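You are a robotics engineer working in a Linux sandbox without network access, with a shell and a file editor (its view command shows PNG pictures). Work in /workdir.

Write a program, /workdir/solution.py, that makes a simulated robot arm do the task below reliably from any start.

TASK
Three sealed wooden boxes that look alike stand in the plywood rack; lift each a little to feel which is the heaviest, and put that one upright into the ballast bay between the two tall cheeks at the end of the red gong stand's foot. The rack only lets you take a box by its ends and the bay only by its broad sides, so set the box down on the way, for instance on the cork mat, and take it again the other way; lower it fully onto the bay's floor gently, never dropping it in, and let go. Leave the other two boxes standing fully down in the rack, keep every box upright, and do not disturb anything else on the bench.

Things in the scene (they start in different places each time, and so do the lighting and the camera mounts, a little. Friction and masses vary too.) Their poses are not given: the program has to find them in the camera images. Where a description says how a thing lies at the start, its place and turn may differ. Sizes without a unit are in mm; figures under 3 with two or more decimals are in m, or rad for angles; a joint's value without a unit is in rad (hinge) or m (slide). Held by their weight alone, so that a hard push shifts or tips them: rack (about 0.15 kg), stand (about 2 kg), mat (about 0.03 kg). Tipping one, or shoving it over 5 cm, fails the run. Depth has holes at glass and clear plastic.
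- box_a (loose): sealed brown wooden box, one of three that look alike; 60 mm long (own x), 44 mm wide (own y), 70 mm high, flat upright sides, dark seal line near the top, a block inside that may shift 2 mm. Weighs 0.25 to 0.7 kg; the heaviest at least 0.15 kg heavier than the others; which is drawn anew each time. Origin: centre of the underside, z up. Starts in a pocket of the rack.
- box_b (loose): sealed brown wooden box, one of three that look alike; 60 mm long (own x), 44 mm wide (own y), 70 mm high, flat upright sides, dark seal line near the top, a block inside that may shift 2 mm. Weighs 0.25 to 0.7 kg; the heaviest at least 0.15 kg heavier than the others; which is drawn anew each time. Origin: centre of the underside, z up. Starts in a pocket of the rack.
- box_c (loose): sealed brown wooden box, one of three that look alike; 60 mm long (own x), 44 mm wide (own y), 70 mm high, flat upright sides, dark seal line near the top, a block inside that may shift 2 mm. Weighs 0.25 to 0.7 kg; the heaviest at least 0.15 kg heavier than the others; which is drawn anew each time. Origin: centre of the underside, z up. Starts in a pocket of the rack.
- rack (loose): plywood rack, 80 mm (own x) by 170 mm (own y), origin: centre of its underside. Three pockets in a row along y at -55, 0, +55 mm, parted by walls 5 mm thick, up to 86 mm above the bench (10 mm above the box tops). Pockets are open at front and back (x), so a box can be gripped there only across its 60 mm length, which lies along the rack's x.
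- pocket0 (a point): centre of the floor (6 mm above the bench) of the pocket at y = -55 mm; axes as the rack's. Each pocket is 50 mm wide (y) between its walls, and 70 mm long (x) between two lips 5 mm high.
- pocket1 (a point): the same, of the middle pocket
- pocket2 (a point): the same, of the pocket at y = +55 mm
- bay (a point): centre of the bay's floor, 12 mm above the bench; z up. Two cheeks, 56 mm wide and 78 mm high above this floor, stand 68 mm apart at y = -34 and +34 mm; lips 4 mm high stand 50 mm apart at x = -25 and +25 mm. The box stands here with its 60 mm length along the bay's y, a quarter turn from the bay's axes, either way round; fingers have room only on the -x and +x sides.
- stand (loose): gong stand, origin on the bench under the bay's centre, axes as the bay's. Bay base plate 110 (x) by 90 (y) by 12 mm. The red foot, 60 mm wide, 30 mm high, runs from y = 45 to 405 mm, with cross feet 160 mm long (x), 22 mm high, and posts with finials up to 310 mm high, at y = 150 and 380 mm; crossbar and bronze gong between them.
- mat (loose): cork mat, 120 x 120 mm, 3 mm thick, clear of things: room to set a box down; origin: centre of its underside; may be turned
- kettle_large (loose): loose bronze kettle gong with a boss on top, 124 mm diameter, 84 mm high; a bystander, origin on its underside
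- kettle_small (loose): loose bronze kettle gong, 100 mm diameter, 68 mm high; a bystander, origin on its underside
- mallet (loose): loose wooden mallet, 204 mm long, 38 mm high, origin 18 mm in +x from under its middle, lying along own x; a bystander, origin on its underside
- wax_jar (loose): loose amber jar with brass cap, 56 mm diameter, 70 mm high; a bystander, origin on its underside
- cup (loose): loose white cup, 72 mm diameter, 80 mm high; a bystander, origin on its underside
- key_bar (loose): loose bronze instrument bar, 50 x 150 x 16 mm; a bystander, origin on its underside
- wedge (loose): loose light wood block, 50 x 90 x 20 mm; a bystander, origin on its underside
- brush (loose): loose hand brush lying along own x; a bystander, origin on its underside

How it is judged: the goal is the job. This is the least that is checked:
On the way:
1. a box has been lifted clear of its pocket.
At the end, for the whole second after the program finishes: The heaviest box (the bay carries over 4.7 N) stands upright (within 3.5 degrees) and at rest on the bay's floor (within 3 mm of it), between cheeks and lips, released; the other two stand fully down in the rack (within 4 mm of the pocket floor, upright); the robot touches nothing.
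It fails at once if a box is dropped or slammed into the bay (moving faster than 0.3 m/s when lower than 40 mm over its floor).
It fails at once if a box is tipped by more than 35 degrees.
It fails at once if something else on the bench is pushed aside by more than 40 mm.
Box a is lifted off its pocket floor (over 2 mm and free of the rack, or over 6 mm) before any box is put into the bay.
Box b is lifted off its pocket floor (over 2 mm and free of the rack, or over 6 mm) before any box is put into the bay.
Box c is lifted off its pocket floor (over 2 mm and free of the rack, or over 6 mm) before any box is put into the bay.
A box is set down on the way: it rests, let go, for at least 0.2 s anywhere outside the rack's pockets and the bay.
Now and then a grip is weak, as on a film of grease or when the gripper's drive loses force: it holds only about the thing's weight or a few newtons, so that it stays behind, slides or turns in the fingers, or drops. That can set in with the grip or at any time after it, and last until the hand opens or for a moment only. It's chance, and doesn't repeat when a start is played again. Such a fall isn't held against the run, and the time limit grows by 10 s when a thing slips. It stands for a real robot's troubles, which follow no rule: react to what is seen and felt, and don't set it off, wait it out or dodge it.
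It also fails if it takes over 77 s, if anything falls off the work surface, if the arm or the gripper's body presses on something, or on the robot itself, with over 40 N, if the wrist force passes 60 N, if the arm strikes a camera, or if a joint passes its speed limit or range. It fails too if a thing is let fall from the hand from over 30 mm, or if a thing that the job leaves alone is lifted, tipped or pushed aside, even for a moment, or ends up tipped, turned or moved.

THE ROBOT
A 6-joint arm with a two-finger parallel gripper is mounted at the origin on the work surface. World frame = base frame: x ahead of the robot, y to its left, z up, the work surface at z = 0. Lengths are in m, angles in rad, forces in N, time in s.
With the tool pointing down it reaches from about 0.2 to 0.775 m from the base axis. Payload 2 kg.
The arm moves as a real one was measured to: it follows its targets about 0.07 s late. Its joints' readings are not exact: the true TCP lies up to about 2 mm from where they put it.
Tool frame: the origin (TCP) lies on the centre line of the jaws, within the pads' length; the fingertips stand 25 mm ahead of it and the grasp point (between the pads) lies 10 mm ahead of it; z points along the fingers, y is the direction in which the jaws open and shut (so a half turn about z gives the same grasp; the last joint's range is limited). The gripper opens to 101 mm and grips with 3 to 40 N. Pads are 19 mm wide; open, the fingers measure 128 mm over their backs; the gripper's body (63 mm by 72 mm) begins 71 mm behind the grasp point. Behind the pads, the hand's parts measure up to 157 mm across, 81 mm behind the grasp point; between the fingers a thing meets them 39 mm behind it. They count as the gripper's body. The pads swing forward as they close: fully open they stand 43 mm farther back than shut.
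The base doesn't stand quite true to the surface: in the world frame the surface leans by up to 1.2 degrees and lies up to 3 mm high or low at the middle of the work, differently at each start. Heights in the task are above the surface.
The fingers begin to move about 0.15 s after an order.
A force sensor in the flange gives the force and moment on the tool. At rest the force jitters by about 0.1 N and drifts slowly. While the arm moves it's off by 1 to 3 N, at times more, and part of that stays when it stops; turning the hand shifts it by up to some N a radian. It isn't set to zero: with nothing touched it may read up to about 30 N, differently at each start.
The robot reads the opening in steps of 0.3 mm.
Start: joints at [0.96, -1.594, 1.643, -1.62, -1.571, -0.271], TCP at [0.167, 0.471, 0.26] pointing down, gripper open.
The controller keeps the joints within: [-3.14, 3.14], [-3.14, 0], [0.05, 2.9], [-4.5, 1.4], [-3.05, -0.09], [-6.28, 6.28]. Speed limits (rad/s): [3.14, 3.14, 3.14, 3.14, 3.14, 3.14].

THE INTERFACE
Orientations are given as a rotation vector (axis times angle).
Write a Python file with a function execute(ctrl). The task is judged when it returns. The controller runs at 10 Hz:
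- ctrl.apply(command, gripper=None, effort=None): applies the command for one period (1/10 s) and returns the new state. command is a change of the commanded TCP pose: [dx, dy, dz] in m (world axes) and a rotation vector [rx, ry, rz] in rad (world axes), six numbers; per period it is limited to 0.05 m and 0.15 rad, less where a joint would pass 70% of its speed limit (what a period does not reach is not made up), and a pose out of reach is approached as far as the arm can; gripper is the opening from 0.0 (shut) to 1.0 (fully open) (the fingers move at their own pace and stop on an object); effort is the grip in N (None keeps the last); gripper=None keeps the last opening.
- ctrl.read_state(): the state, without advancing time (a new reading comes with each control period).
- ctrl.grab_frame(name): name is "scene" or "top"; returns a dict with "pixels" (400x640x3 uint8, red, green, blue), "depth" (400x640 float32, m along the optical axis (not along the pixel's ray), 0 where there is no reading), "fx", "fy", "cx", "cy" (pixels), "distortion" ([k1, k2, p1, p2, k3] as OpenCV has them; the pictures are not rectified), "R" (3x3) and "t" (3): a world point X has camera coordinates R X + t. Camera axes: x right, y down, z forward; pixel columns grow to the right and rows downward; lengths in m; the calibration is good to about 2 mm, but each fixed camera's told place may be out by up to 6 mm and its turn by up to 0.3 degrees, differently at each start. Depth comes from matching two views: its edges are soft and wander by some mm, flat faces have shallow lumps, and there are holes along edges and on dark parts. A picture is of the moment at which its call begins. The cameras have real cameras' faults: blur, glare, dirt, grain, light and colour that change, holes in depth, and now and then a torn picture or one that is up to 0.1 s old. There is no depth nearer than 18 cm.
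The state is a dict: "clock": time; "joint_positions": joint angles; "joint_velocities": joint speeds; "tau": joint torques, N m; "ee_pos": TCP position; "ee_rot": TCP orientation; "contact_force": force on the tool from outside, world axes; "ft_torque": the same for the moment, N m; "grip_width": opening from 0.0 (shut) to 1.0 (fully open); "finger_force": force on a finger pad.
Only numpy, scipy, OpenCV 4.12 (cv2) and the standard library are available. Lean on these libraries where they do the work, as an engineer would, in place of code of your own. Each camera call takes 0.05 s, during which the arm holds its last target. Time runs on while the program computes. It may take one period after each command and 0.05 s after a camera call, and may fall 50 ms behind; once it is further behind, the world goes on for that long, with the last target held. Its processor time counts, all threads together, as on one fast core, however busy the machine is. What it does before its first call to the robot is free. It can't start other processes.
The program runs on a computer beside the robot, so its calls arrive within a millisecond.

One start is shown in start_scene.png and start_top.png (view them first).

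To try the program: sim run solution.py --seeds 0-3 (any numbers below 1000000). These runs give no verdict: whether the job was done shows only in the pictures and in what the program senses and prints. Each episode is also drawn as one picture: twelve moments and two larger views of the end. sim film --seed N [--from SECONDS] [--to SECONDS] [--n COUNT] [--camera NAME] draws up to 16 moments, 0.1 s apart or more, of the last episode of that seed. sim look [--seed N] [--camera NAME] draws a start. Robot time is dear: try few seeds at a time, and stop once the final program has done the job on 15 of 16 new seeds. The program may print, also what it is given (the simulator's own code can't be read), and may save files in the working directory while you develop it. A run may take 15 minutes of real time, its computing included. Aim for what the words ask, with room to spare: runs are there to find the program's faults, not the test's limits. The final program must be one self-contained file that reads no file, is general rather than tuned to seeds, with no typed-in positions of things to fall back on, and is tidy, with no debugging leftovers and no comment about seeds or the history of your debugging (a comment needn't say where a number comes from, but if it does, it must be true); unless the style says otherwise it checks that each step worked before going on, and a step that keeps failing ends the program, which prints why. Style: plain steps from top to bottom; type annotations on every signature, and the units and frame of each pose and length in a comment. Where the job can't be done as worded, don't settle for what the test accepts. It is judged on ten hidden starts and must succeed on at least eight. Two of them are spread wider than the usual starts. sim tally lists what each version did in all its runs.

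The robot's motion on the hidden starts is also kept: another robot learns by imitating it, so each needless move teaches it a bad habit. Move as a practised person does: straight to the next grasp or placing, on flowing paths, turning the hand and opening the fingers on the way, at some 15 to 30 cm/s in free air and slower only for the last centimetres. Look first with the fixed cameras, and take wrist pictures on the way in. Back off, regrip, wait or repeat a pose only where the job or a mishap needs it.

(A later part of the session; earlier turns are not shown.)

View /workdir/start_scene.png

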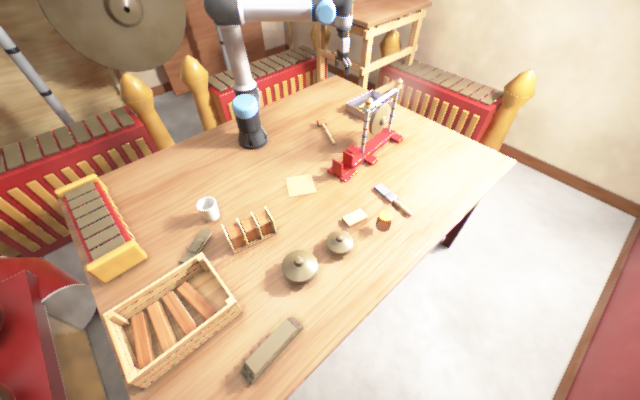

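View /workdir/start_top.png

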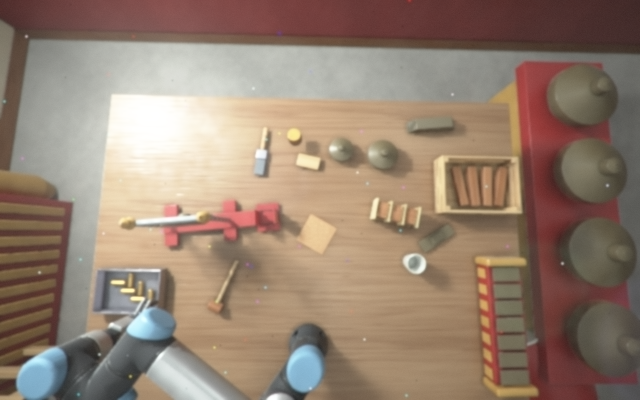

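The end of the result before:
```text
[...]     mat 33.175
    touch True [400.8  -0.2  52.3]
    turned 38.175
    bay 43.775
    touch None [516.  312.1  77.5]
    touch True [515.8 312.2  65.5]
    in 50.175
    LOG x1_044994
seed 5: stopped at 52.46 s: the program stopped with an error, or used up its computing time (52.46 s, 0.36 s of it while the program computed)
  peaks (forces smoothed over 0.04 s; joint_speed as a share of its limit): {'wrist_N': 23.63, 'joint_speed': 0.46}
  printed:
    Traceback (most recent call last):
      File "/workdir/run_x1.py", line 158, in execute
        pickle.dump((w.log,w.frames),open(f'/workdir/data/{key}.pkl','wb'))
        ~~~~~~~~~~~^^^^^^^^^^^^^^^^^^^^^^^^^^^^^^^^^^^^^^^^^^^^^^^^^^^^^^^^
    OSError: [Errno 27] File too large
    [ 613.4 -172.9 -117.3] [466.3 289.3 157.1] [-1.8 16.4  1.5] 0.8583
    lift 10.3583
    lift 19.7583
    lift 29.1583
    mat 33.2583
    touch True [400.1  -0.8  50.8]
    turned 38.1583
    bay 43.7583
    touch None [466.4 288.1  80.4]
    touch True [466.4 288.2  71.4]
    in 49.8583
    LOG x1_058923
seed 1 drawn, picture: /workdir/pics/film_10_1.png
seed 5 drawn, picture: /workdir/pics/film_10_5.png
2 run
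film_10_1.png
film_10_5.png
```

```bash
cd /workdir; ls -la data; cat > rec.py <<'E'
import pickle,sys
for k in sys.argv[1:]:
    u=pickle._Unpickler(open(f'data/{k}.pkl','rb'))
    try: u.load()
    except Exception as e: print(repr(e))
    st=u.metastack+[u.stack]
    log=st[0][0]; fr=[x for x in st[1] if isinstance(x,tuple) and len(x)==3]
    print(len(log),len(fr))
    pickle.dump((log,fr),open(f'data/{k}r.pkl','wb'))
E
python rec.py x1_044994 x1_058923
```

View /workdir/pics/film_10_1.png

```text
total 271144
drwxr-xr-x 2 agent agent     4096 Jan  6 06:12 .
drwxr-xr-x 4 agent agent     4096 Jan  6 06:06 ..
-rw-r--r-- 1 agent agent 17924662 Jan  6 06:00 s0.pkl
-rw-r--r-- 1 agent agent 17924662 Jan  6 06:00 s1.pkl
-rw-r--r-- 1 agent agent 17924662 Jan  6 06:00 s2.pkl
-rw-r--r-- 1 agent agent 17924662 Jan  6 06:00 s3.pkl
-rw-r--r-- 1 agent agent 17924662 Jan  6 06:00 s4.pkl
-rw-r--r-- 1 agent agent 17924662 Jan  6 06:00 s5.pkl
-rw-r--r-- 1 agent agent 17924662 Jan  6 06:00 s6.pkl
-rw-r--r-- 1 agent agent 17924662 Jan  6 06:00 s7.pkl
-rw-r--r-- 1 agent agent 67108864 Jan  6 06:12 x1_044994.pkl
-rw-r--r-- 1 agent agent 67108864 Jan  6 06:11 x1_058923.pkl
EOFError()
492 37
EOFError()
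488 37
```

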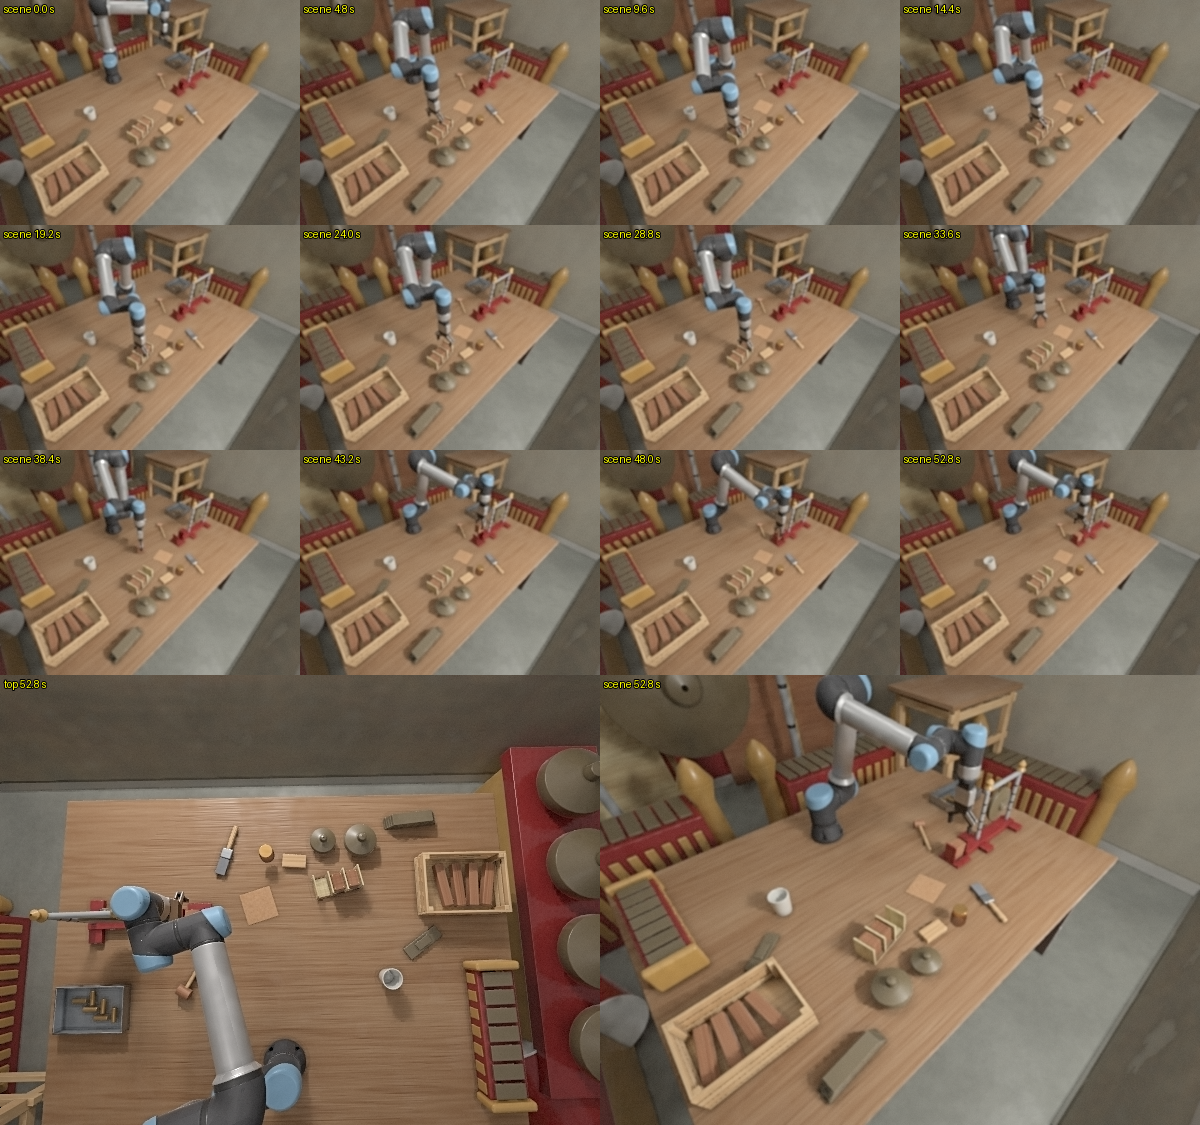

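```bash
cd /workdir; cat > plot.py <<'E'
import pickle,sys,numpy as np,cv2
def plot(k,t0=0,t1=99,out='o.png'):
    log=pickle.load(open(f'data/{k}.pkl','rb'))[0]
    S=[l[3] for l in log if t0<=l[3]['clock']<=t1]; t=np.array([s['clock'] for s in S])
    g=lambda n:np.array([s[n] for s in S])
    F=g('contact_force')-log[0][3]['contact_force']; M=g('ft_torque')-log[0][3]['ft_torque']
    ch=[('z mm',g('ee_pos')[:,2:]*1e3,(30,170)),('Fz',F[:,2:],(-10,8)),('Fxy',F[:,:2],(-6,6)),('M',M,(-1,1)),('width/force',np.c_[g('grip_width')*101,g('finger_force')],(0,102))]
    W=1800;im=np.full((260*len(ch),W,3),255,np.uint8); X=lambda x:((x-t[0])/(t[-1]-t[0])*(W-60)+50).astype(int)
    for i,(n,y,(a,b)) in enumerate(ch):
        Y=lambda v:(i*260+250-(np.clip(v,a,b)-a)/(b-a)*235).astype(int)
        for v in np.linspace(a,b,{'Fz':10,'z mm':8,'M':11}.get(n,7)): cv2.line(im,(50,int(Y(v))),(W,int(Y(v))),(220,220,220)); cv2.putText(im,'%.1f'%v,(0,int(Y(v))),0,.4,(0,0,0))
        for x in np.arange(np.ceil(t[0]),t[-1],1): cv2.line(im,(int(X(x)),i*260),(int(X(x)),i*260+260),(230,230,230)); cv2.putText(im,'%d'%x,(int(X(x)),i*260+258),0,.35,(0,0,0))
        for c,col in zip(y.T,[(0,0,255),(0,150,0),(255,0,0)]): cv2.polylines(im,[np.c_[X(t),Y(c)].astype(np.int32)],False,col,1,cv2.LINE_AA)
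        cv2.putText(im,n,(60,i*260+25),0,.6,(0,0,0))
    cv2.imwrite(out,im)
if __name__=='__main__': plot(sys.argv[1],*map(float,sys.argv[2:4]),*sys.argv[4:])
E
python plot.py x1_044994r 0 99 o.png; python plot.py x1_058923r 0 99 o2.png
python - <<'E'
import pickle,numpy as np
np.set_printoptions(precision=2,suppress=True,linewidth=200)
log=pickle.load(open('data/x1_044994r.pkl','rb'))[0]
for c,g,e,s in log:
    if 6.5<s['clock']<14 or 33.5<s['clock']<36.5 or 48.5<s['clock']<51.5: print('%.1f'%s['clock'],(c[2]*1e3).round(1),g,s['ee_pos']*1e3,s['contact_force']-log[0][3]['contact_force'],s['ft_torque']-log[0][3]['ft_torque'],round(s['grip_width']*101,1),round(s['finger_force'],1))
E
```

View /workdir/o.png

View /workdir/o2.png

```text
6.6 0.0 None [ 647.5  -255.97   54.3 ] [1.13 1.75 0.33] [-0.03 -0.1   0.07] 84.9 0.0
6.7 0.0 None [ 647.5  -255.98   54.31] [ 1.5   1.54 -0.06] [-0.06 -0.11  0.05] 84.9 0.0
6.8 0.0 None [ 647.49 -255.97   54.3 ] [1.52 1.61 0.21] [-0.08 -0.09  0.06] 84.9 0.0
6.9 0.0 None [ 647.48 -255.98   54.3 ] [1.31 1.81 0.14] [-0.04 -0.09  0.08] 84.9 0.0
7.0 0.0 None [ 647.5  -255.97   54.29] [1.17 1.55 0.14] [-0.04 -0.09  0.07] 84.9 0.0
7.1 0.0 0 [ 647.5  -255.97   54.29] [1.37 1.7  0.31] [-0.04 -0.1   0.06] 84.9 0.0
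7.2 0.0 0 [ 647.49 -255.99   54.32] [ 1.6   1.7  -0.27] [-0.06 -0.09  0.06] 79.7 0.0
7.3 0.0 0 [ 647.49 -255.98   54.3 ] [ 1.55  1.46 -0.32] [-0.03 -0.1   0.06] 67.3 0.0
7.4 0.0 0 [ 647.8  -256.1    54.81] [2.32 1.64 2.3 ] [ 0.08 -0.31  0.05] 59.6 46.7
7.5 0.0 0 [ 647.8  -256.11   54.8 ] [2.31 1.47 4.52] [ 0.01 -0.19  0.08] 59.6 46.9
7.6 0.0 0 [ 647.79 -256.11   54.78] [2.39 1.34 4.42] [ 0.02 -0.21  0.06] 59.6 46.9
7.7 0.0 0 [ 647.79 -256.11   54.8 ] [2.28 1.45 4.38] [ 0.01 -0.2   0.07] 59.6 46.9
7.8 0.0 0 [ 647.8  -256.09   54.8 ] [2.37 1.5  4.34] [ 0.01 -0.21  0.08] 59.6 46.9
7.9 0.0 0 [ 647.8  -256.12   54.8 ] [2.42 1.38 4.32] [ 0.   -0.2   0.05] 59.6 46.9
8.0 0.0 0 [ 647.79 -256.11   54.79] [2.43 1.34 4.28] [ 0.   -0.22  0.06] 59.6 46.9
8.1 0.0 0 [ 647.8  -256.11   54.81] [2.37 1.37 4.44] [ 0.02 -0.19  0.06] 59.6 46.9
8.2 0.0 0 [ 647.8  -256.09   54.78] [2.24 1.59 4.56] [ 0.02 -0.2   0.07] 59.6 46.9
8.3 0.0 0 [ 647.8  -256.11   54.8 ] [2.09 1.38 4.26] [ 0.02 -0.2   0.07] 59.6 46.9
8.4 0.0 0 [ 647.79 -256.09   54.79] [2.12 1.46 4.41] [ 0.02 -0.2   0.09] 59.6 46.9
8.5 0.0 0 [ 647.8  -256.1    54.81] [2.41 1.31 4.37] [ 0.02 -0.22  0.08] 59.6 46.9
8.6 0.7 None [ 647.69 -256.04   54.88] [ 2.32  0.7  -0.49] [-0.12 -0.38  0.06] 59.6 46.4
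8.7 1.9 None [ 647.29 -255.84   55.4 ] [ 1.33  1.15 -3.57] [-0.04 -0.08  0.06] 59.6 46.3
8.8 2.4 None [ 647.32 -255.83   57.35] [ 1.77  1.68 -4.1 ] [-0.04 -0.11  0.05] 59.6 46.3
8.9 2.4 None [ 647.38 -255.86   59.77] [ 1.41  1.3  -3.43] [-0.04 -0.1   0.08] 59.6 46.3
9.0 1.9 None [ 647.44 -255.87   61.99] [ 1.18  1.63 -4.37] [-0.06 -0.09  0.05] 59.6 46.3
9.1 0.7 None [ 647.49 -255.9    63.45] [ 1.81  1.01 -4.17] [-0.06 -0.11  0.05] 59.6 46.3
9.2 0.0 None [ 647.51 -255.9    63.94] [ 2.09  0.81 -3.82] [-0.07 -0.1   0.04] 59.6 46.3
9.3 0.0 None [ 647.45 -255.87   63.88] [ 1.81  1.16 -4.01] [-0.05 -0.1   0.05] 59.6 46.3
9.4 0.0 None [ 647.45 -255.87   63.87] [ 1.78  0.67 -3.78] [-0.05 -0.11  0.05] 59.6 46.3
9.5 0.0 None [ 647.45 -255.88   63.89] [ 1.91  1.07 -3.66] [-0.03 -0.08  0.06] 59.6 46.3
9.6 0.0 None [ 647.46 -255.89   63.88] [ 1.86  1.08 -3.75] [-0.06 -0.09  0.07] 59.6 46.3
9.7 0.0 None [ 647.47 -255.87   63.88] [ 1.99  1.34 -3.88] [-0.07 -0.1   0.05] 59.6 46.3
9.8 0.0 None [ 647.46 -255.88   63.89] [ 1.76  1.25 -3.77] [-0.06 -0.08  0.07] 59.6 46.3
9.9 0.0 None [ 647.46 -255.87   63.89] [ 1.84  1.32 -3.72] [-0.06 -0.09  0.05] 59.6 46.3
10.0 0.0 None [ 647.46 -255.89   63.88] [ 1.87  1.29 -3.89] [-0.06 -0.1   0.06] 59.6 46.3
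10.1 0.0 None [ 647.46 -255.89   63.88] [ 1.85  1.03 -3.83] [-0.05 -0.1   0.07] 59.6 46.3
10.2 0.0 None [ 647.44 -255.89   63.87] [ 1.79  1.16 -3.77] [-0.07 -0.11  0.07] 59.6 46.3
10.3 0.0 None [ 647.46 -255.87   63.88] [ 1.84  1.16 -4.18] [-0.06 -0.11  0.06] 59.6 46.3
10.8 -0.7 None [ 647.47 -255.9    63.62] [ 1.83  1.04 -3.69] [-0.05 -0.08  0.07] 59.6 46.3
10.9 -1.9 None [ 647.47 -255.9    62.48] [ 2.29  1.48 -3.38] [-0.06 -0.09  0.04] 59.6 46.3
11.0 -2.4 None [ 647.41 -255.89   60.41] [ 2.19  1.48 -2.82] [-0.04 -0.08  0.06] 59.6 46.3
11.1 -2.4 None [ 647.35 -255.86   57.98] [ 1.89  1.63 -3.02] [-0.04 -0.09  0.07] 59.6 46.3
11.2 -1.9 None [ 647.29 -255.85   55.76] [ 1.88  1.21 -2.99] [-0.03 -0.12  0.05] 59.6 46.3
11.3 -0.7 None [ 647.45 -255.95   54.84] [-1.11  2.28  7.47] [0.37 0.68 0.07] 59.6 47.1
11.4 0.0 None [ 647.57 -256.02   54.79] [-0.62  2.53  6.56] [0.44 0.78 0.07] 59.6 47.0
11.5 0.0 None [ 647.56 -256.02   54.8 ] [-0.94  2.24  6.05] [0.4  0.73 0.06] 59.6 47.0
11.6 0.0 None [ 647.56 -256.01   54.79] [-0.66  2.26  5.95] [0.41 0.72 0.04] 59.6 47.0
11.7 0.0 None [ 647.56 -256.01   54.78] [-0.58  2.22  6.06] [0.4  0.72 0.07] 59.6 47.0
11.8 0.0 None [ 647.57 -256.01   54.79] [-0.65  2.52  5.97] [0.41 0.72 0.06] 59.6 47.0
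11.9 0.0 None [ 647.57 -256.01   54.79] [-0.7   2.36  5.94] [0.4  0.73 0.06] 59.6 47.0
12.0 0.0 None [ 647.57 -256.02   54.81] [-0.97  2.38  5.88] [0.39 0.72 0.06] 59.6 47.0
12.1 0.0 0.84 [ 647.56 -256.03   54.8 ] [-0.88  2.33  5.88] [0.41 0.72 0.05] 59.6 47.0
12.2 0.0 0.84 [ 647.52 -255.98   54.5 ] [1.63 1.05 0.02] [-0.05 -0.07  0.05] 64.5 0.0
12.3 0.0 0.84 [ 647.49 -255.96   54.31] [1.83 1.07 0.34] [-0.03 -0.07  0.05] 77.3 0.0
12.4 0.0 0.84 [ 647.49 -256.     54.32] [1.9  0.99 0.01] [-0.06 -0.1   0.06] 84.9 0.0
12.5 0.0 0.84 [ 647.5  -255.99   54.31] [1.85 1.06 0.33] [-0.03 -0.09  0.07] 84.9 0.0
12.6 0.0 0.84 [ 647.51 -255.97   54.3 ] [1.83 1.14 0.41] [-0.04 -0.1   0.06] 84.9 0.0
12.7 0.0 0.84 [ 647.49 -255.97   54.29] [2.1  1.16 0.32] [-0.05 -0.09  0.06] 84.9 0.0
12.8 0.0 0.84 [ 647.49 -255.98   54.29] [1.9  1.2  0.15] [-0.04 -0.09  0.06] 84.9 0.0
12.9 0.0 0.84 [ 647.5  -255.98   54.29] [1.9  1.32 0.24] [-0.05 -0.09  0.06] 84.9 0.0
13.0 0.0 0.84 [ 647.49 -255.98   54.3 ] [2.   0.91 0.08] [-0.04 -0.1   0.05] 84.9 0.0
13.1 0.0 0.84 [ 647.5  -255.97   54.3 ] [1.72 1.38 0.41] [-0.04 -0.11  0.05] 84.9 0.0
13.2 0.0 0.84 [ 647.49 -255.98   54.29] [1.8  1.06 0.15] [-0.05 -0.1   0.06] 84.9 0.0
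13.3 3.3 None [ 647.42 -255.91   55.47] [ 2.26  1.66 -0.24] [-0.02 -0.09  0.06] 84.9 0.0
13.4 8.4 None [ 647.45 -255.89   60.58] [ 2.08  1.72 -0.74] [-0.04 -0.09  0.06] 84.9 0.0
13.5 11.5 None [ 647.67 -255.95   70.16] [ 1.51  1.31 -0.68] [-0.05 -0.1   0.07] 84.9 0.0
13.6 12.6 None [ 647.96 -256.06   82.15] [ 1.29  0.81 -0.79] [-0.08 -0.1   0.05] 84.9 0.0
13.7 11.5 None [ 648.24 -256.16   94.4 ] [ 2.04  1.17 -0.46] [-0.06 -0.08  0.06] 84.9 0.0
13.8 8.4 None [ 648.45 -256.22  104.82] [ 2.61  1.2  -0.85] [-0.08 -0.1   0.06] 84.9 0.0
13.9 3.3 None [ 648.62 -256.28  111.4 ] [ 2.07  1.59 -0.34] [-0.06 -0.09  0.08] 84.9 0.0
14.0 0.0 0.84 [ 648.39 -255.39  113.42] [ 2.06  1.27 -0.19] [-0.08 -0.09  0.08] 84.9 0.0
33.7 0.0 None [400.83  -0.14  65.15] [ 1.2   4.02 -2.61] [-0.01 -0.14  0.15] 59.6 45.5
33.8 0.0 None [400.82  -0.13  65.14] [ 0.86  4.03 -2.74] [-0.01 -0.13  0.16] 59.6 45.5
33.9 0.0 None [400.82  -0.14  65.14] [ 1.06  3.79 -2.55] [-0.   -0.13  0.15] 59.6 45.5
34.0 -1.0 None [400.86  -0.15  64.77] [ 1.69  3.44 -2.87] [-0.01 -0.15  0.15] 59.6 45.5
34.1 -1.0 None [400.8   -0.13  63.77] [ 1.76  3.53 -2.69] [-0.02 -0.14  0.16] 59.6 45.5
34.2 -1.0 None [400.79  -0.13  62.77] [ 1.61  4.01 -2.91] [-0.01 -0.14  0.14] 59.6 45.5
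34.3 -1.0 None [400.77  -0.13  61.77] [ 1.44  3.94 -2.19] [-0.   -0.13  0.14] 59.6 45.5
34.4 -1.0 None [400.75  -0.12  60.76] [ 1.35  3.48 -2.46] [-0.01 -0.13  0.15] 59.6 45.5
34.5 -1.0 None [400.73  -0.13  59.77] [ 1.53  3.86 -2.45] [-0.01 -0.13  0.16] 59.6 45.5
34.6 -1.0 None [400.7   -0.1   58.76] [ 1.46  4.01 -2.  ] [ 0.   -0.13  0.12] 59.6 45.5
34.7 -1.0 None [400.7   -0.11  57.77] [ 1.34  3.83 -2.33] [-0.01 -0.15  0.15] 59.6 45.5
34.8 -1.0 None [400.68  -0.11  56.77] [ 1.61  3.83 -2.95] [ 0.01 -0.15  0.12] 59.6 45.5
34.9 -1.0 None [400.65  -0.09  55.76] [ 2.23  3.91 -2.87] [ 0.01 -0.13  0.13] 59.6 45.5
35.0 -1.0 None [400.65  -0.1   54.77] [ 1.85  3.76 -2.22] [-0.02 -0.13  0.13] 59.6 45.5
35.1 -1.0 None [400.62  -0.1   53.76] [ 1.52  4.13 -2.76] [-0.01 -0.12  0.14] 59.6 45.5
35.2 -1.0 None [401.05  -0.28  53.28] [-2.72  5.95 19.01] [0.4  1.56 0.13] 59.6 47.2
35.3 0.0 0.93 [401.45  -0.41  53.23] [-3.52  6.4  23.4 ] [0.42 1.91 0.12] 59.6 47.7
35.4 0.0 0.93 [401.04  -0.23  52.7 ] [1.23 4.44 0.23] [ 0.   -0.09  0.16] 64.5 0.0
35.5 0.0 0.93 [400.82  -0.17  52.37] [1.04 4.09 0.72] [-0.02 -0.12  0.15] 77.3 0.0
35.6 0.0 0.93 [400.82  -0.16  52.35] [1.22 4.12 0.3 ] [-0.02 -0.12  0.14] 89.1 0.0
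35.7 0.0 0.93 [400.82  -0.17  52.34] [0.99 4.07 0.36] [-0.02 -0.12  0.15] 94.0 0.0
35.8 0.0 0.93 [400.81  -0.17  52.34] [1.12 4.   0.09] [-0.01 -0.14  0.15] 94.0 0.0
35.9 0.0 0.93 [400.81  -0.16  52.33] [1.21 4.04 0.43] [ 0.01 -0.13  0.15] 94.0 0.0
36.0 0.0 0.93 [400.81  -0.17  52.34] [1.31 4.19 0.09] [-0.01 -0.14  0.14] 94.0 0.0
36.1 0.0 0.93 [400.82  -0.16  52.34] [1.22 4.03 0.54] [-0.01 -0.15  0.14] 94.0 0.0
36.2 0.0 0.93 [400.81  -0.16  52.34] [1.26 3.96 0.36] [-0.01 -0.14  0.14] 94.0 0.0
36.3 0.0 0.93 [400.83  -0.17  52.34] [1.06 4.02 0.27] [-0.   -0.14  0.15] 94.0 0.0
36.4 0.0 0.93 [400.82  -0.18  52.34] [1.04 4.09 0.67] [-0.02 -0.14  0.15] 94.0 0.0
36.5 0.0 None [400.81  -0.16  52.33] [1.12 3.92 0.  ] [-0.01 -0.14  0.16] 94.0 0.0
48.6 0.0 None [515.72 312.03  77.13] [ 1.74  0.44 -2.95] [-0.05 -0.07  0.05] 43.3 38.8
48.7 0.0 None [515.78 312.06  77.13] [ 1.41  0.6  -2.77] [-0.05 -0.07  0.05] 43.3 38.8
48.8 0.0 None [515.79 312.07  77.15] [ 1.4   0.72 -2.73] [-0.04 -0.06  0.05] 43.3 38.8
48.9 -1.0 None [515.81 312.09  76.79] [ 1.63  0.67 -2.58] [-0.03 -0.08  0.05] 43.3 38.8
49.0 -1.0 None [515.77 312.08  75.79] [ 1.62  0.42 -2.23] [-0.03 -0.09  0.03] 43.3 38.8
49.1 -1.0 None [515.75 312.08  74.79] [ 1.53  0.44 -2.19] [-0.03 -0.07  0.05] 43.3 38.8
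49.2 -1.0 None [515.73 312.08  73.78] [ 1.62  0.46 -2.38] [-0.04 -0.07  0.04] 43.3 38.8
49.3 -1.0 None [515.72 312.09  72.78] [ 1.33  0.83 -2.53] [-0.03 -0.06  0.03] 43.3 38.8
49.4 -1.0 None [515.7  312.08  71.79] [ 1.75  0.43 -3.18] [-0.04 -0.07  0.03] 43.3 38.8
49.5 -1.0 None [515.68 312.08  70.77] [ 1.81  0.37 -2.9 ] [-0.05 -0.07  0.04] 43.3 38.8
49.6 -1.0 None [515.68 312.08  69.79] [ 1.92  0.72 -2.56] [-0.06 -0.07  0.03] 43.3 38.8
49.7 -1.0 None [515.65 312.09  68.78] [ 1.3   0.35 -2.46] [-0.04 -0.07  0.03] 43.3 38.8
49.8 -1.0 None [515.63 312.09  67.79] [ 1.99 -0.09 -2.26] [-0.03 -0.09  0.02] 43.3 38.8
49.9 -1.0 None [515.62 312.1   66.79] [ 1.46 -0.26 -2.34] [-0.05 -0.08  0.02] 43.3 38.8
50.0 -1.0 None [515.7  312.17  66.06] [-0.09 -0.04  6.18] [-0.27  0.61  0.03] 43.3 39.5
50.1 0.0 None [515.93 312.22  65.85] [0.05 0.04 6.49] [-0.27  0.56  0.04] 43.3 39.7
50.2 0.0 None [515.9  312.23  65.81] [ 0.   -0.06  6.33] [-0.27  0.56  0.03] 43.3 39.7
50.7 0.0 0.84 [515.91 312.23  65.84] [0.02 0.17 6.23] [-0.25  0.56  0.04] 43.3 39.7
50.8 0.0 0.84 [515.86 312.19  65.6 ] [ 2.29 -0.05  0.21] [-0.06 -0.24  0.03] 48.5 0.4
50.9 0.0 0.84 [515.81 312.16  65.47] [1.6  0.32 1.15] [-0.05 -0.06  0.03] 61.0 0.0
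51.0 0.0 0.84 [515.81 312.17  65.47] [1.68 0.4  1.28] [-0.04 -0.06  0.03] 73.8 0.0
51.1 0.0 0.84 [515.82 312.18  65.48] [1.67 0.49 1.05] [-0.04 -0.08  0.02] 84.6 0.0
51.2 0.0 0.84 [515.8  312.18  65.48] [1.82 0.3  1.04] [-0.03 -0.09  0.02] 84.9 0.0
51.3 0.0 0.84 [515.8  312.18  65.47] [1.63 0.61 0.67] [-0.03 -0.07  0.04] 84.9 0.0
51.4 0.0 0.84 [515.8  312.17  65.47] [1.5  0.54 0.94] [-0.04 -0.06  0.02] 84.9 0.0
51.5 0.0 0.84 [515.81 312.18  65.47] [1.74 0.51 0.84] [-0.03 -0.06  0.03] 84.9 0.0
```

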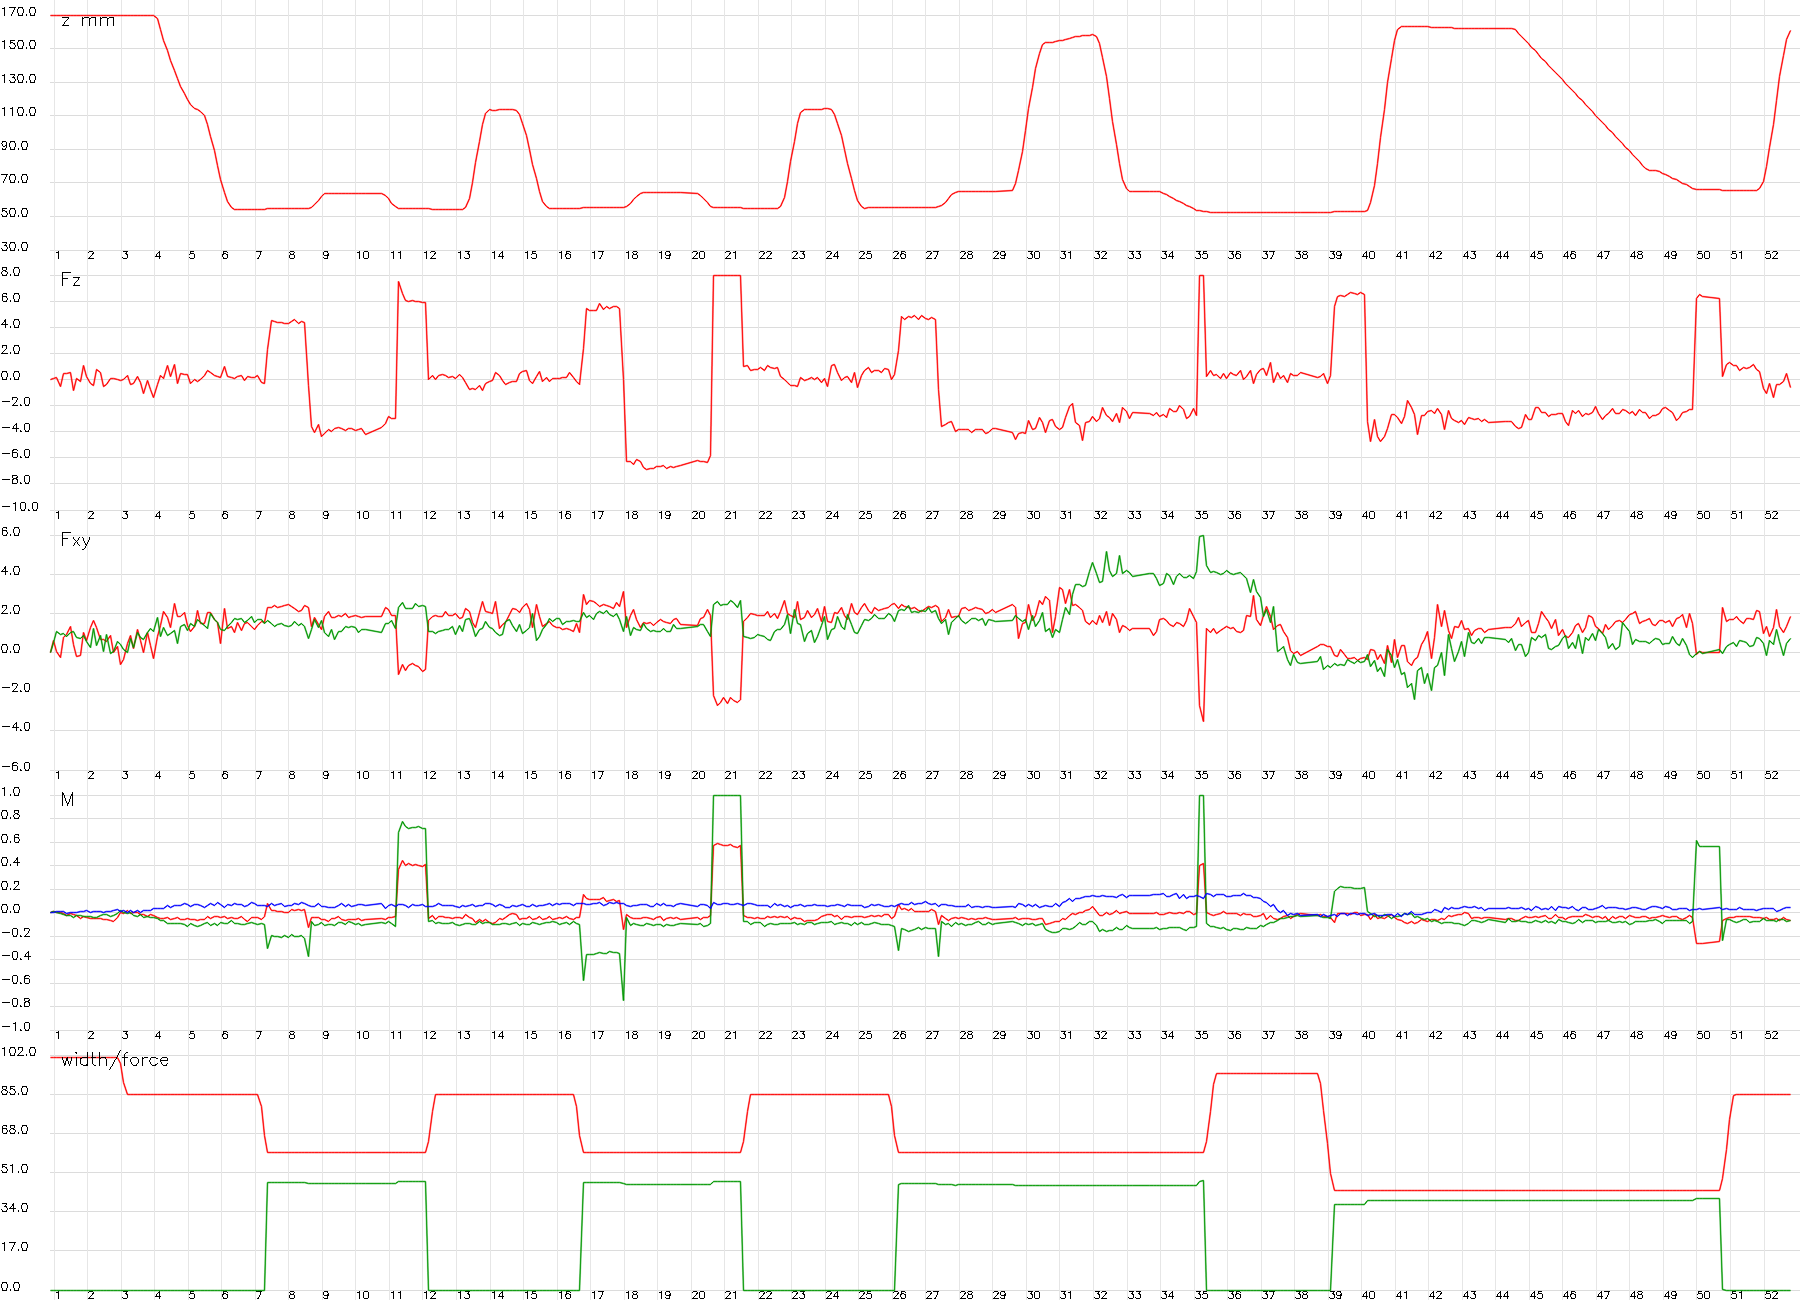

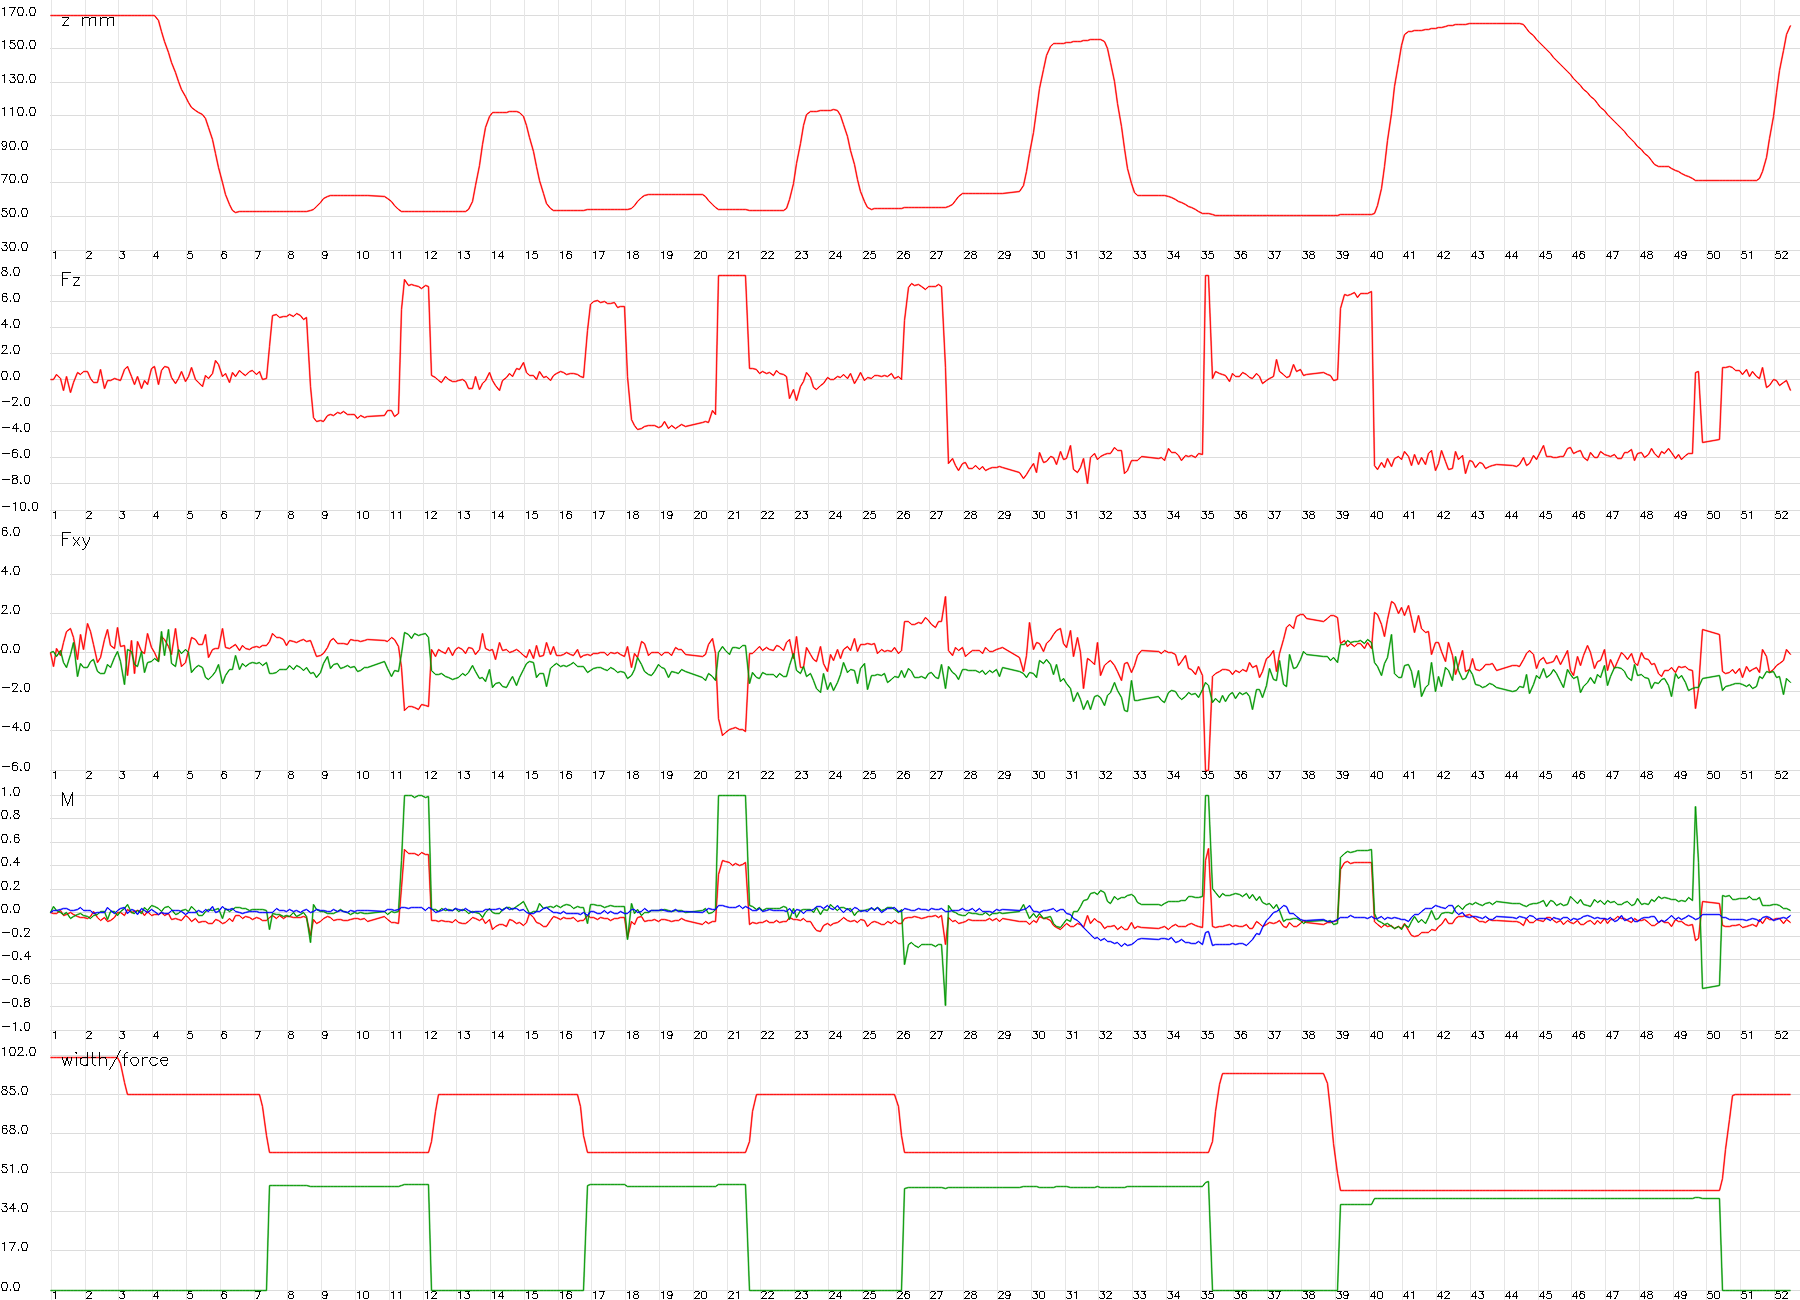

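```bash
cd /workdir; rm data/x1_044994.pkl data/x1_058923.pkl; cat > logwrap.py <<'E'

_execute=execute
def execute(ctrl):
    import pickle
    class W:
        def __init__(s): s.log=[]; s.frames=[]
        def read_state(s): return ctrl.read_state()
        def apply(s,c,gripper=None,effort=None):
            st=ctrl.apply(c,gripper=gripper,effort=effort); s.log.append((np.array(c),gripper,effort,st)); return st
        def grab_frame(s,n):
            st=ctrl.read_state(); f=ctrl.grab_frame(n); s.frames.append((n,st,f)); return f
    w=W()
    try: _execute(w)
    finally:
        key='%s_%06d'%(TAG,int(abs(w.frames[0][2]['t'][0])*1e6))
        print('LOG',key)
        pickle.dump((w.log,globals().get('NOTES')),open(f'/workdir/data/{key}.pkl','wb'))
        for i in range(0,len(w.frames),30): pickle.dump(w.frames[i:i+30],open(f'/workdir/data/{key}.f{i//30}','wb'))
E
cat > x2.py <<'E'
np.set_printoptions(precision=1,suppress=True,linewidth=200)
TAG='x2'; NOTES={}
def execute(ctrl):
    F={n:[ctrl.grab_frame(n) for _ in range(6)] for n in('top','scene')}
    V={n:make_view(F[n]) for n in F}; P={}
    for n,v in V.items():
        c,top,r,k=base_fit(v); v.eye=v.eye-[*c,top-.2285]; P[n]=bench(v)
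    H=np.maximum(*[height_map(V[n],P[n]) for n in V])
    g1,c1=coarse(H,RACK,np.radians(np.arange(-30,30,6)));g2,c2=coarse(H,STAND,np.radians(np.arange(-30,30,5)))
    rack,stand=[np.mean([refine(V[n],P[n],M,g)[0] for n in V],0) for M,g in((RACK,g1),(STAND,g2))]
    plane=(P['top']+P['scene'])/2
    NOTES.update(rack=rack,stand=stand,plane=plane)
    st=ctrl.read_state(); cur={'p':st['ee_pos'].copy(),'R':Rotation.from_rotvec(st['ee_rot'])}
    def at(o,l,dy=0):
        p,R=pose_on(plane,*o); R2=pose_on(plane,o[0],o[1],o[2]+dy)[1]
        return p+R@np.array(l),Rotation.from_matrix(R2@np.array([[0,1,0],[1,0,0],[0,0,-1.]]))
    def loc(o,p=None):
        q,R=pose_on(plane,*o); return ((ctrl.read_state()['ee_pos'] if p is None else p)-q)@R
    def go(t,T,g=None,stop=None):
        p0,R0=cur['p'].copy(),cur['R']; rv=(t[1]*R0.inv()).as_rotvec(); n=round(T*10)
        for k in range(1,n+1):
            s=k/n; s=s*s*(3-2*s) if stop is None else s
            p=p0+s*(t[0]-p0); R=Rotation.from_rotvec(s*rv)*R0
            st=ctrl.apply(np.r_[p-cur['p'],(R*cur['R'].inv()).as_rotvec()],gripper=g); cur['p']=p;cur['R']=R
            if stop and stop(st): return True
    def wait(T,g=None,e=None):
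        for _ in range(round(T*10)): st=ctrl.apply(np.zeros(6),gripper=g,effort=e)
        return st
    def snap(tag):
        wait(.2); NOTES['t_'+tag]=ctrl.read_state()['clock']
        for n in V:
            for _ in range(3): ctrl.grab_frame(n)
    def probe(o,d,dist,v=.008,th=3):
        R=pose_on(plane,*o)[1]; d=R@np.array(d,float); f=wait(.2)['contact_force']
        hit=go((cur['p']+d*dist,cur['R']),dist/v,stop=lambda s:(f-s['contact_force'])@d>th)
        return hit,loc(o)
    go((np.array([.28,.1,.22]),cur['R']),1.6)
    y=.055
    go(at(rack,[0,y,.115]),2,.84); go(at(rack,[0,y,.056]),.8); wait(.1); wait(.6,0,22)
    go(at(rack,[0,y,.155]),1); mat=np.array([.40,0,rack[2]])
    go(at(mat,[0,0,.155],np.pi/4),1.3); go(at(mat,[0,0,.09],np.pi/4),.7); snap('mat'); go(at(mat,[0,0,.056],np.pi/4),.6)
    h,p=probe(mat,[0,0,-1],.012); print('mat',h,p*1e3)
    wait(.4,.93); z=cur['p'].copy(); go((z,at(mat,[0,0,0],-np.pi/4)[1]),1.6); wait(.8,0,22); zg=loc(mat)[2]; NOTES['zg']=zg; print('regrip',zg*1e3)
    go(at(mat,[0,0,.15],-np.pi/4),1); go(at(stand,[0,0,.15]),1.8); snap('bay')
    xy=np.zeros(2)
    for k in range(4):
        h,p=probe(stand,[0,0,-1],loc(stand,cur['p'])[2]-zg-.084,.01)
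        if not h: break
        print('cheek',p*1e3); xy[1]=[.004,-.004,.008,0][k]; go(at(stand,[0,loc(stand,cur['p'])[1],zg+.095]),.3); go(at(stand,[*xy,zg+.095]),.4)
    go(at(stand,[*xy,zg+.025]),1)
    ys=[]
    for s in(1,-1):
        h,p=probe(stand,[0,s,0],.012,.008,2); ys.append(p[1]); print('y',h,p*1e3); go(at(stand,[*xy,zg+.025]),.3)
    xy[1]=np.mean(ys); go(at(stand,[*xy,zg+.020]),.3)
    for k in range(3):
        h,p=probe(stand,[0,0,-1],.012); print('floor',h,(p-[0,0,zg+.012])*1e3)
        if p[2]<zg+.012+.003: break
        go(at(stand,[*xy,zg+.020]),.3); xy[0]=[.004,-.004,0][k]; go(at(stand,[*xy,zg+.020]),.3)
    zf=p[2]; go(at(stand,[*xy,zf+.0015]),.3); xs=[]
    for s in(1,-1):
        h,p=probe(stand,[s,0,0],.010,.008,2); xs.append(p[0]); print('x',h,p*1e3); go(at(stand,[*xy,zf+.0015]),.3)
    NOTES.update(xs=xs,ys=ys,zf=zf); print('TRUTH',np.mean(xs)*1e3,np.mean(ys)*1e3,(zf-zg-.012)*1e3)
    if EXTRA:
        go(at(stand,[np.mean(xs),xy[1],zf+.001]),.3); wait(.5,0,10); f=wait(.1)['contact_force']; h,p=probe(stand,[0,0,-1],.005,.005,35); print('clutch',h,ctrl.read_state()['contact_force']-f,ctrl.read_state()['finger_force'])
        wait(.5,.84); go(at(stand,[0,0,.13]),1); go(at(mat,[0,0,.13]),1.6)
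        go(at(mat,[0,0,.02]),1,.82); print('tips .82',probe(mat,[0,0,-1],.025)[1]*1e3); go(at(mat,[0,0,.04]),.5); wait(.5,.44);go(at(mat,[0,0,.036]),.3); print('tips .44',probe(mat,[0,0,-1],.025)[1]*1e3)
E
(cat per.py x2.py logwrap.py; echo EXTRA=1) > run_x2.py; sim run run_x2.py --seeds 1;(cat per.py x2.py logwrap.py; echo EXTRA=0) > run_x2.py; sim run run_x2.py --seeds 3-5
```

```text
seed 1: ran (40.93 s, 0.33 s of it while the program computed)
  peaks (forces smoothed over 0.04 s; joint_speed as a share of its limit): {'wrist_N': 44.57, 'joint_speed': 0.46}
  printed:
    mat True [-0.2  0.1 49.9]
    regrip 49.82182450432985
    y True [-0.2  4.1 74.5]
    y True [-0.2 -3.5 74.5]
    floor True [-0.   0.3  2.2]
    x None [ 9.3  0.2 65.2]
    x None [-9.7  0.2 65.2]
    TRUTH -0.21404930280218004 0.29310631141716115 2.154752208809164
    clutch None [1.6 0.6 5.1] 14.736945927143097
    tips .82 [-0.  -0.   1.9]
    tips .44 [ 0.1 -0.1 18.4]
    LOG x2_044994
seed 1 drawn, picture: /workdir/pics/film_11_1.png
1 run
seed 3: ran (26.78 s, 0.28 s of it while the program computed)
  peaks (forces smoothed over 0.04 s; joint_speed as a share of its limit): {'wrist_N': 17.24, 'joint_speed': 0.46}
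  printed:
    mat True [ 0.1 -0.  53.5]
    regrip 53.14345403190194
    y True [-0.4  3.1 77.7]
    y True [-0.5 -4.7 77.7]
    floor True [-0.1 -0.8  0.4]
    x True [ 4.5 -0.8 66.5]
    x True [-3.8 -0.8 66.8]
    TRUTH 0.35343896057753393 -0.8034561116565184 0.4435987700336548
    LOG x2_058162
seed 4: ran (27.17 s, 0.17 s of it while the program computed)
  peaks (forces smoothed over 0.04 s; joint_speed as a share of its limit): {'wrist_N': 9.54, 'joint_speed': 0.46}
  printed:
    mat True [-0.1  0.  50. ]
    regrip 49.71365778111146
    y True [-0.2  5.5 74.4]
    y True [-0.3 -2.3 74.5]
    floor True [ 0.   1.6 -0.2]
    x True [ 4.7  1.6 62.6]
    x True [-1.1  1.6 62.8]
    TRUTH 1.783098293706127 1.618124540089566 -0.18280250839622023
    LOG x2_058281
seed 5: ran (28.17 s, 0.28 s of it while the program computed)
  peaks (forces smoothed over 0.04 s; joint_speed as a share of its limit): {'wrist_N': 13.53, 'joint_speed': 0.46}
  printed:
    mat True [-0.1  0.  50.9]
    regrip 50.50957215494593
    y True [-0.4  6.3 75. ]
    y True [-0.4 -1.5 75. ]
    floor True [-0.4  2.3  4. ]
    floor True [3.7 2.3 0.2]
    x True [ 6.   2.3 63.5]
    x True [ 0.8  2.3 63.7]
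    TRUTH 3.4224551178614626 2.3738789532003315 0.2045493125122956
    LOG x2_058923
seed 3 drawn, picture: /workdir/pics/film_14_3.png
seed 4 drawn, picture: /workdir/pics/film_14_4.png
seed 5 drawn, picture: /workdir/pics/film_14_5.png
3 run
```

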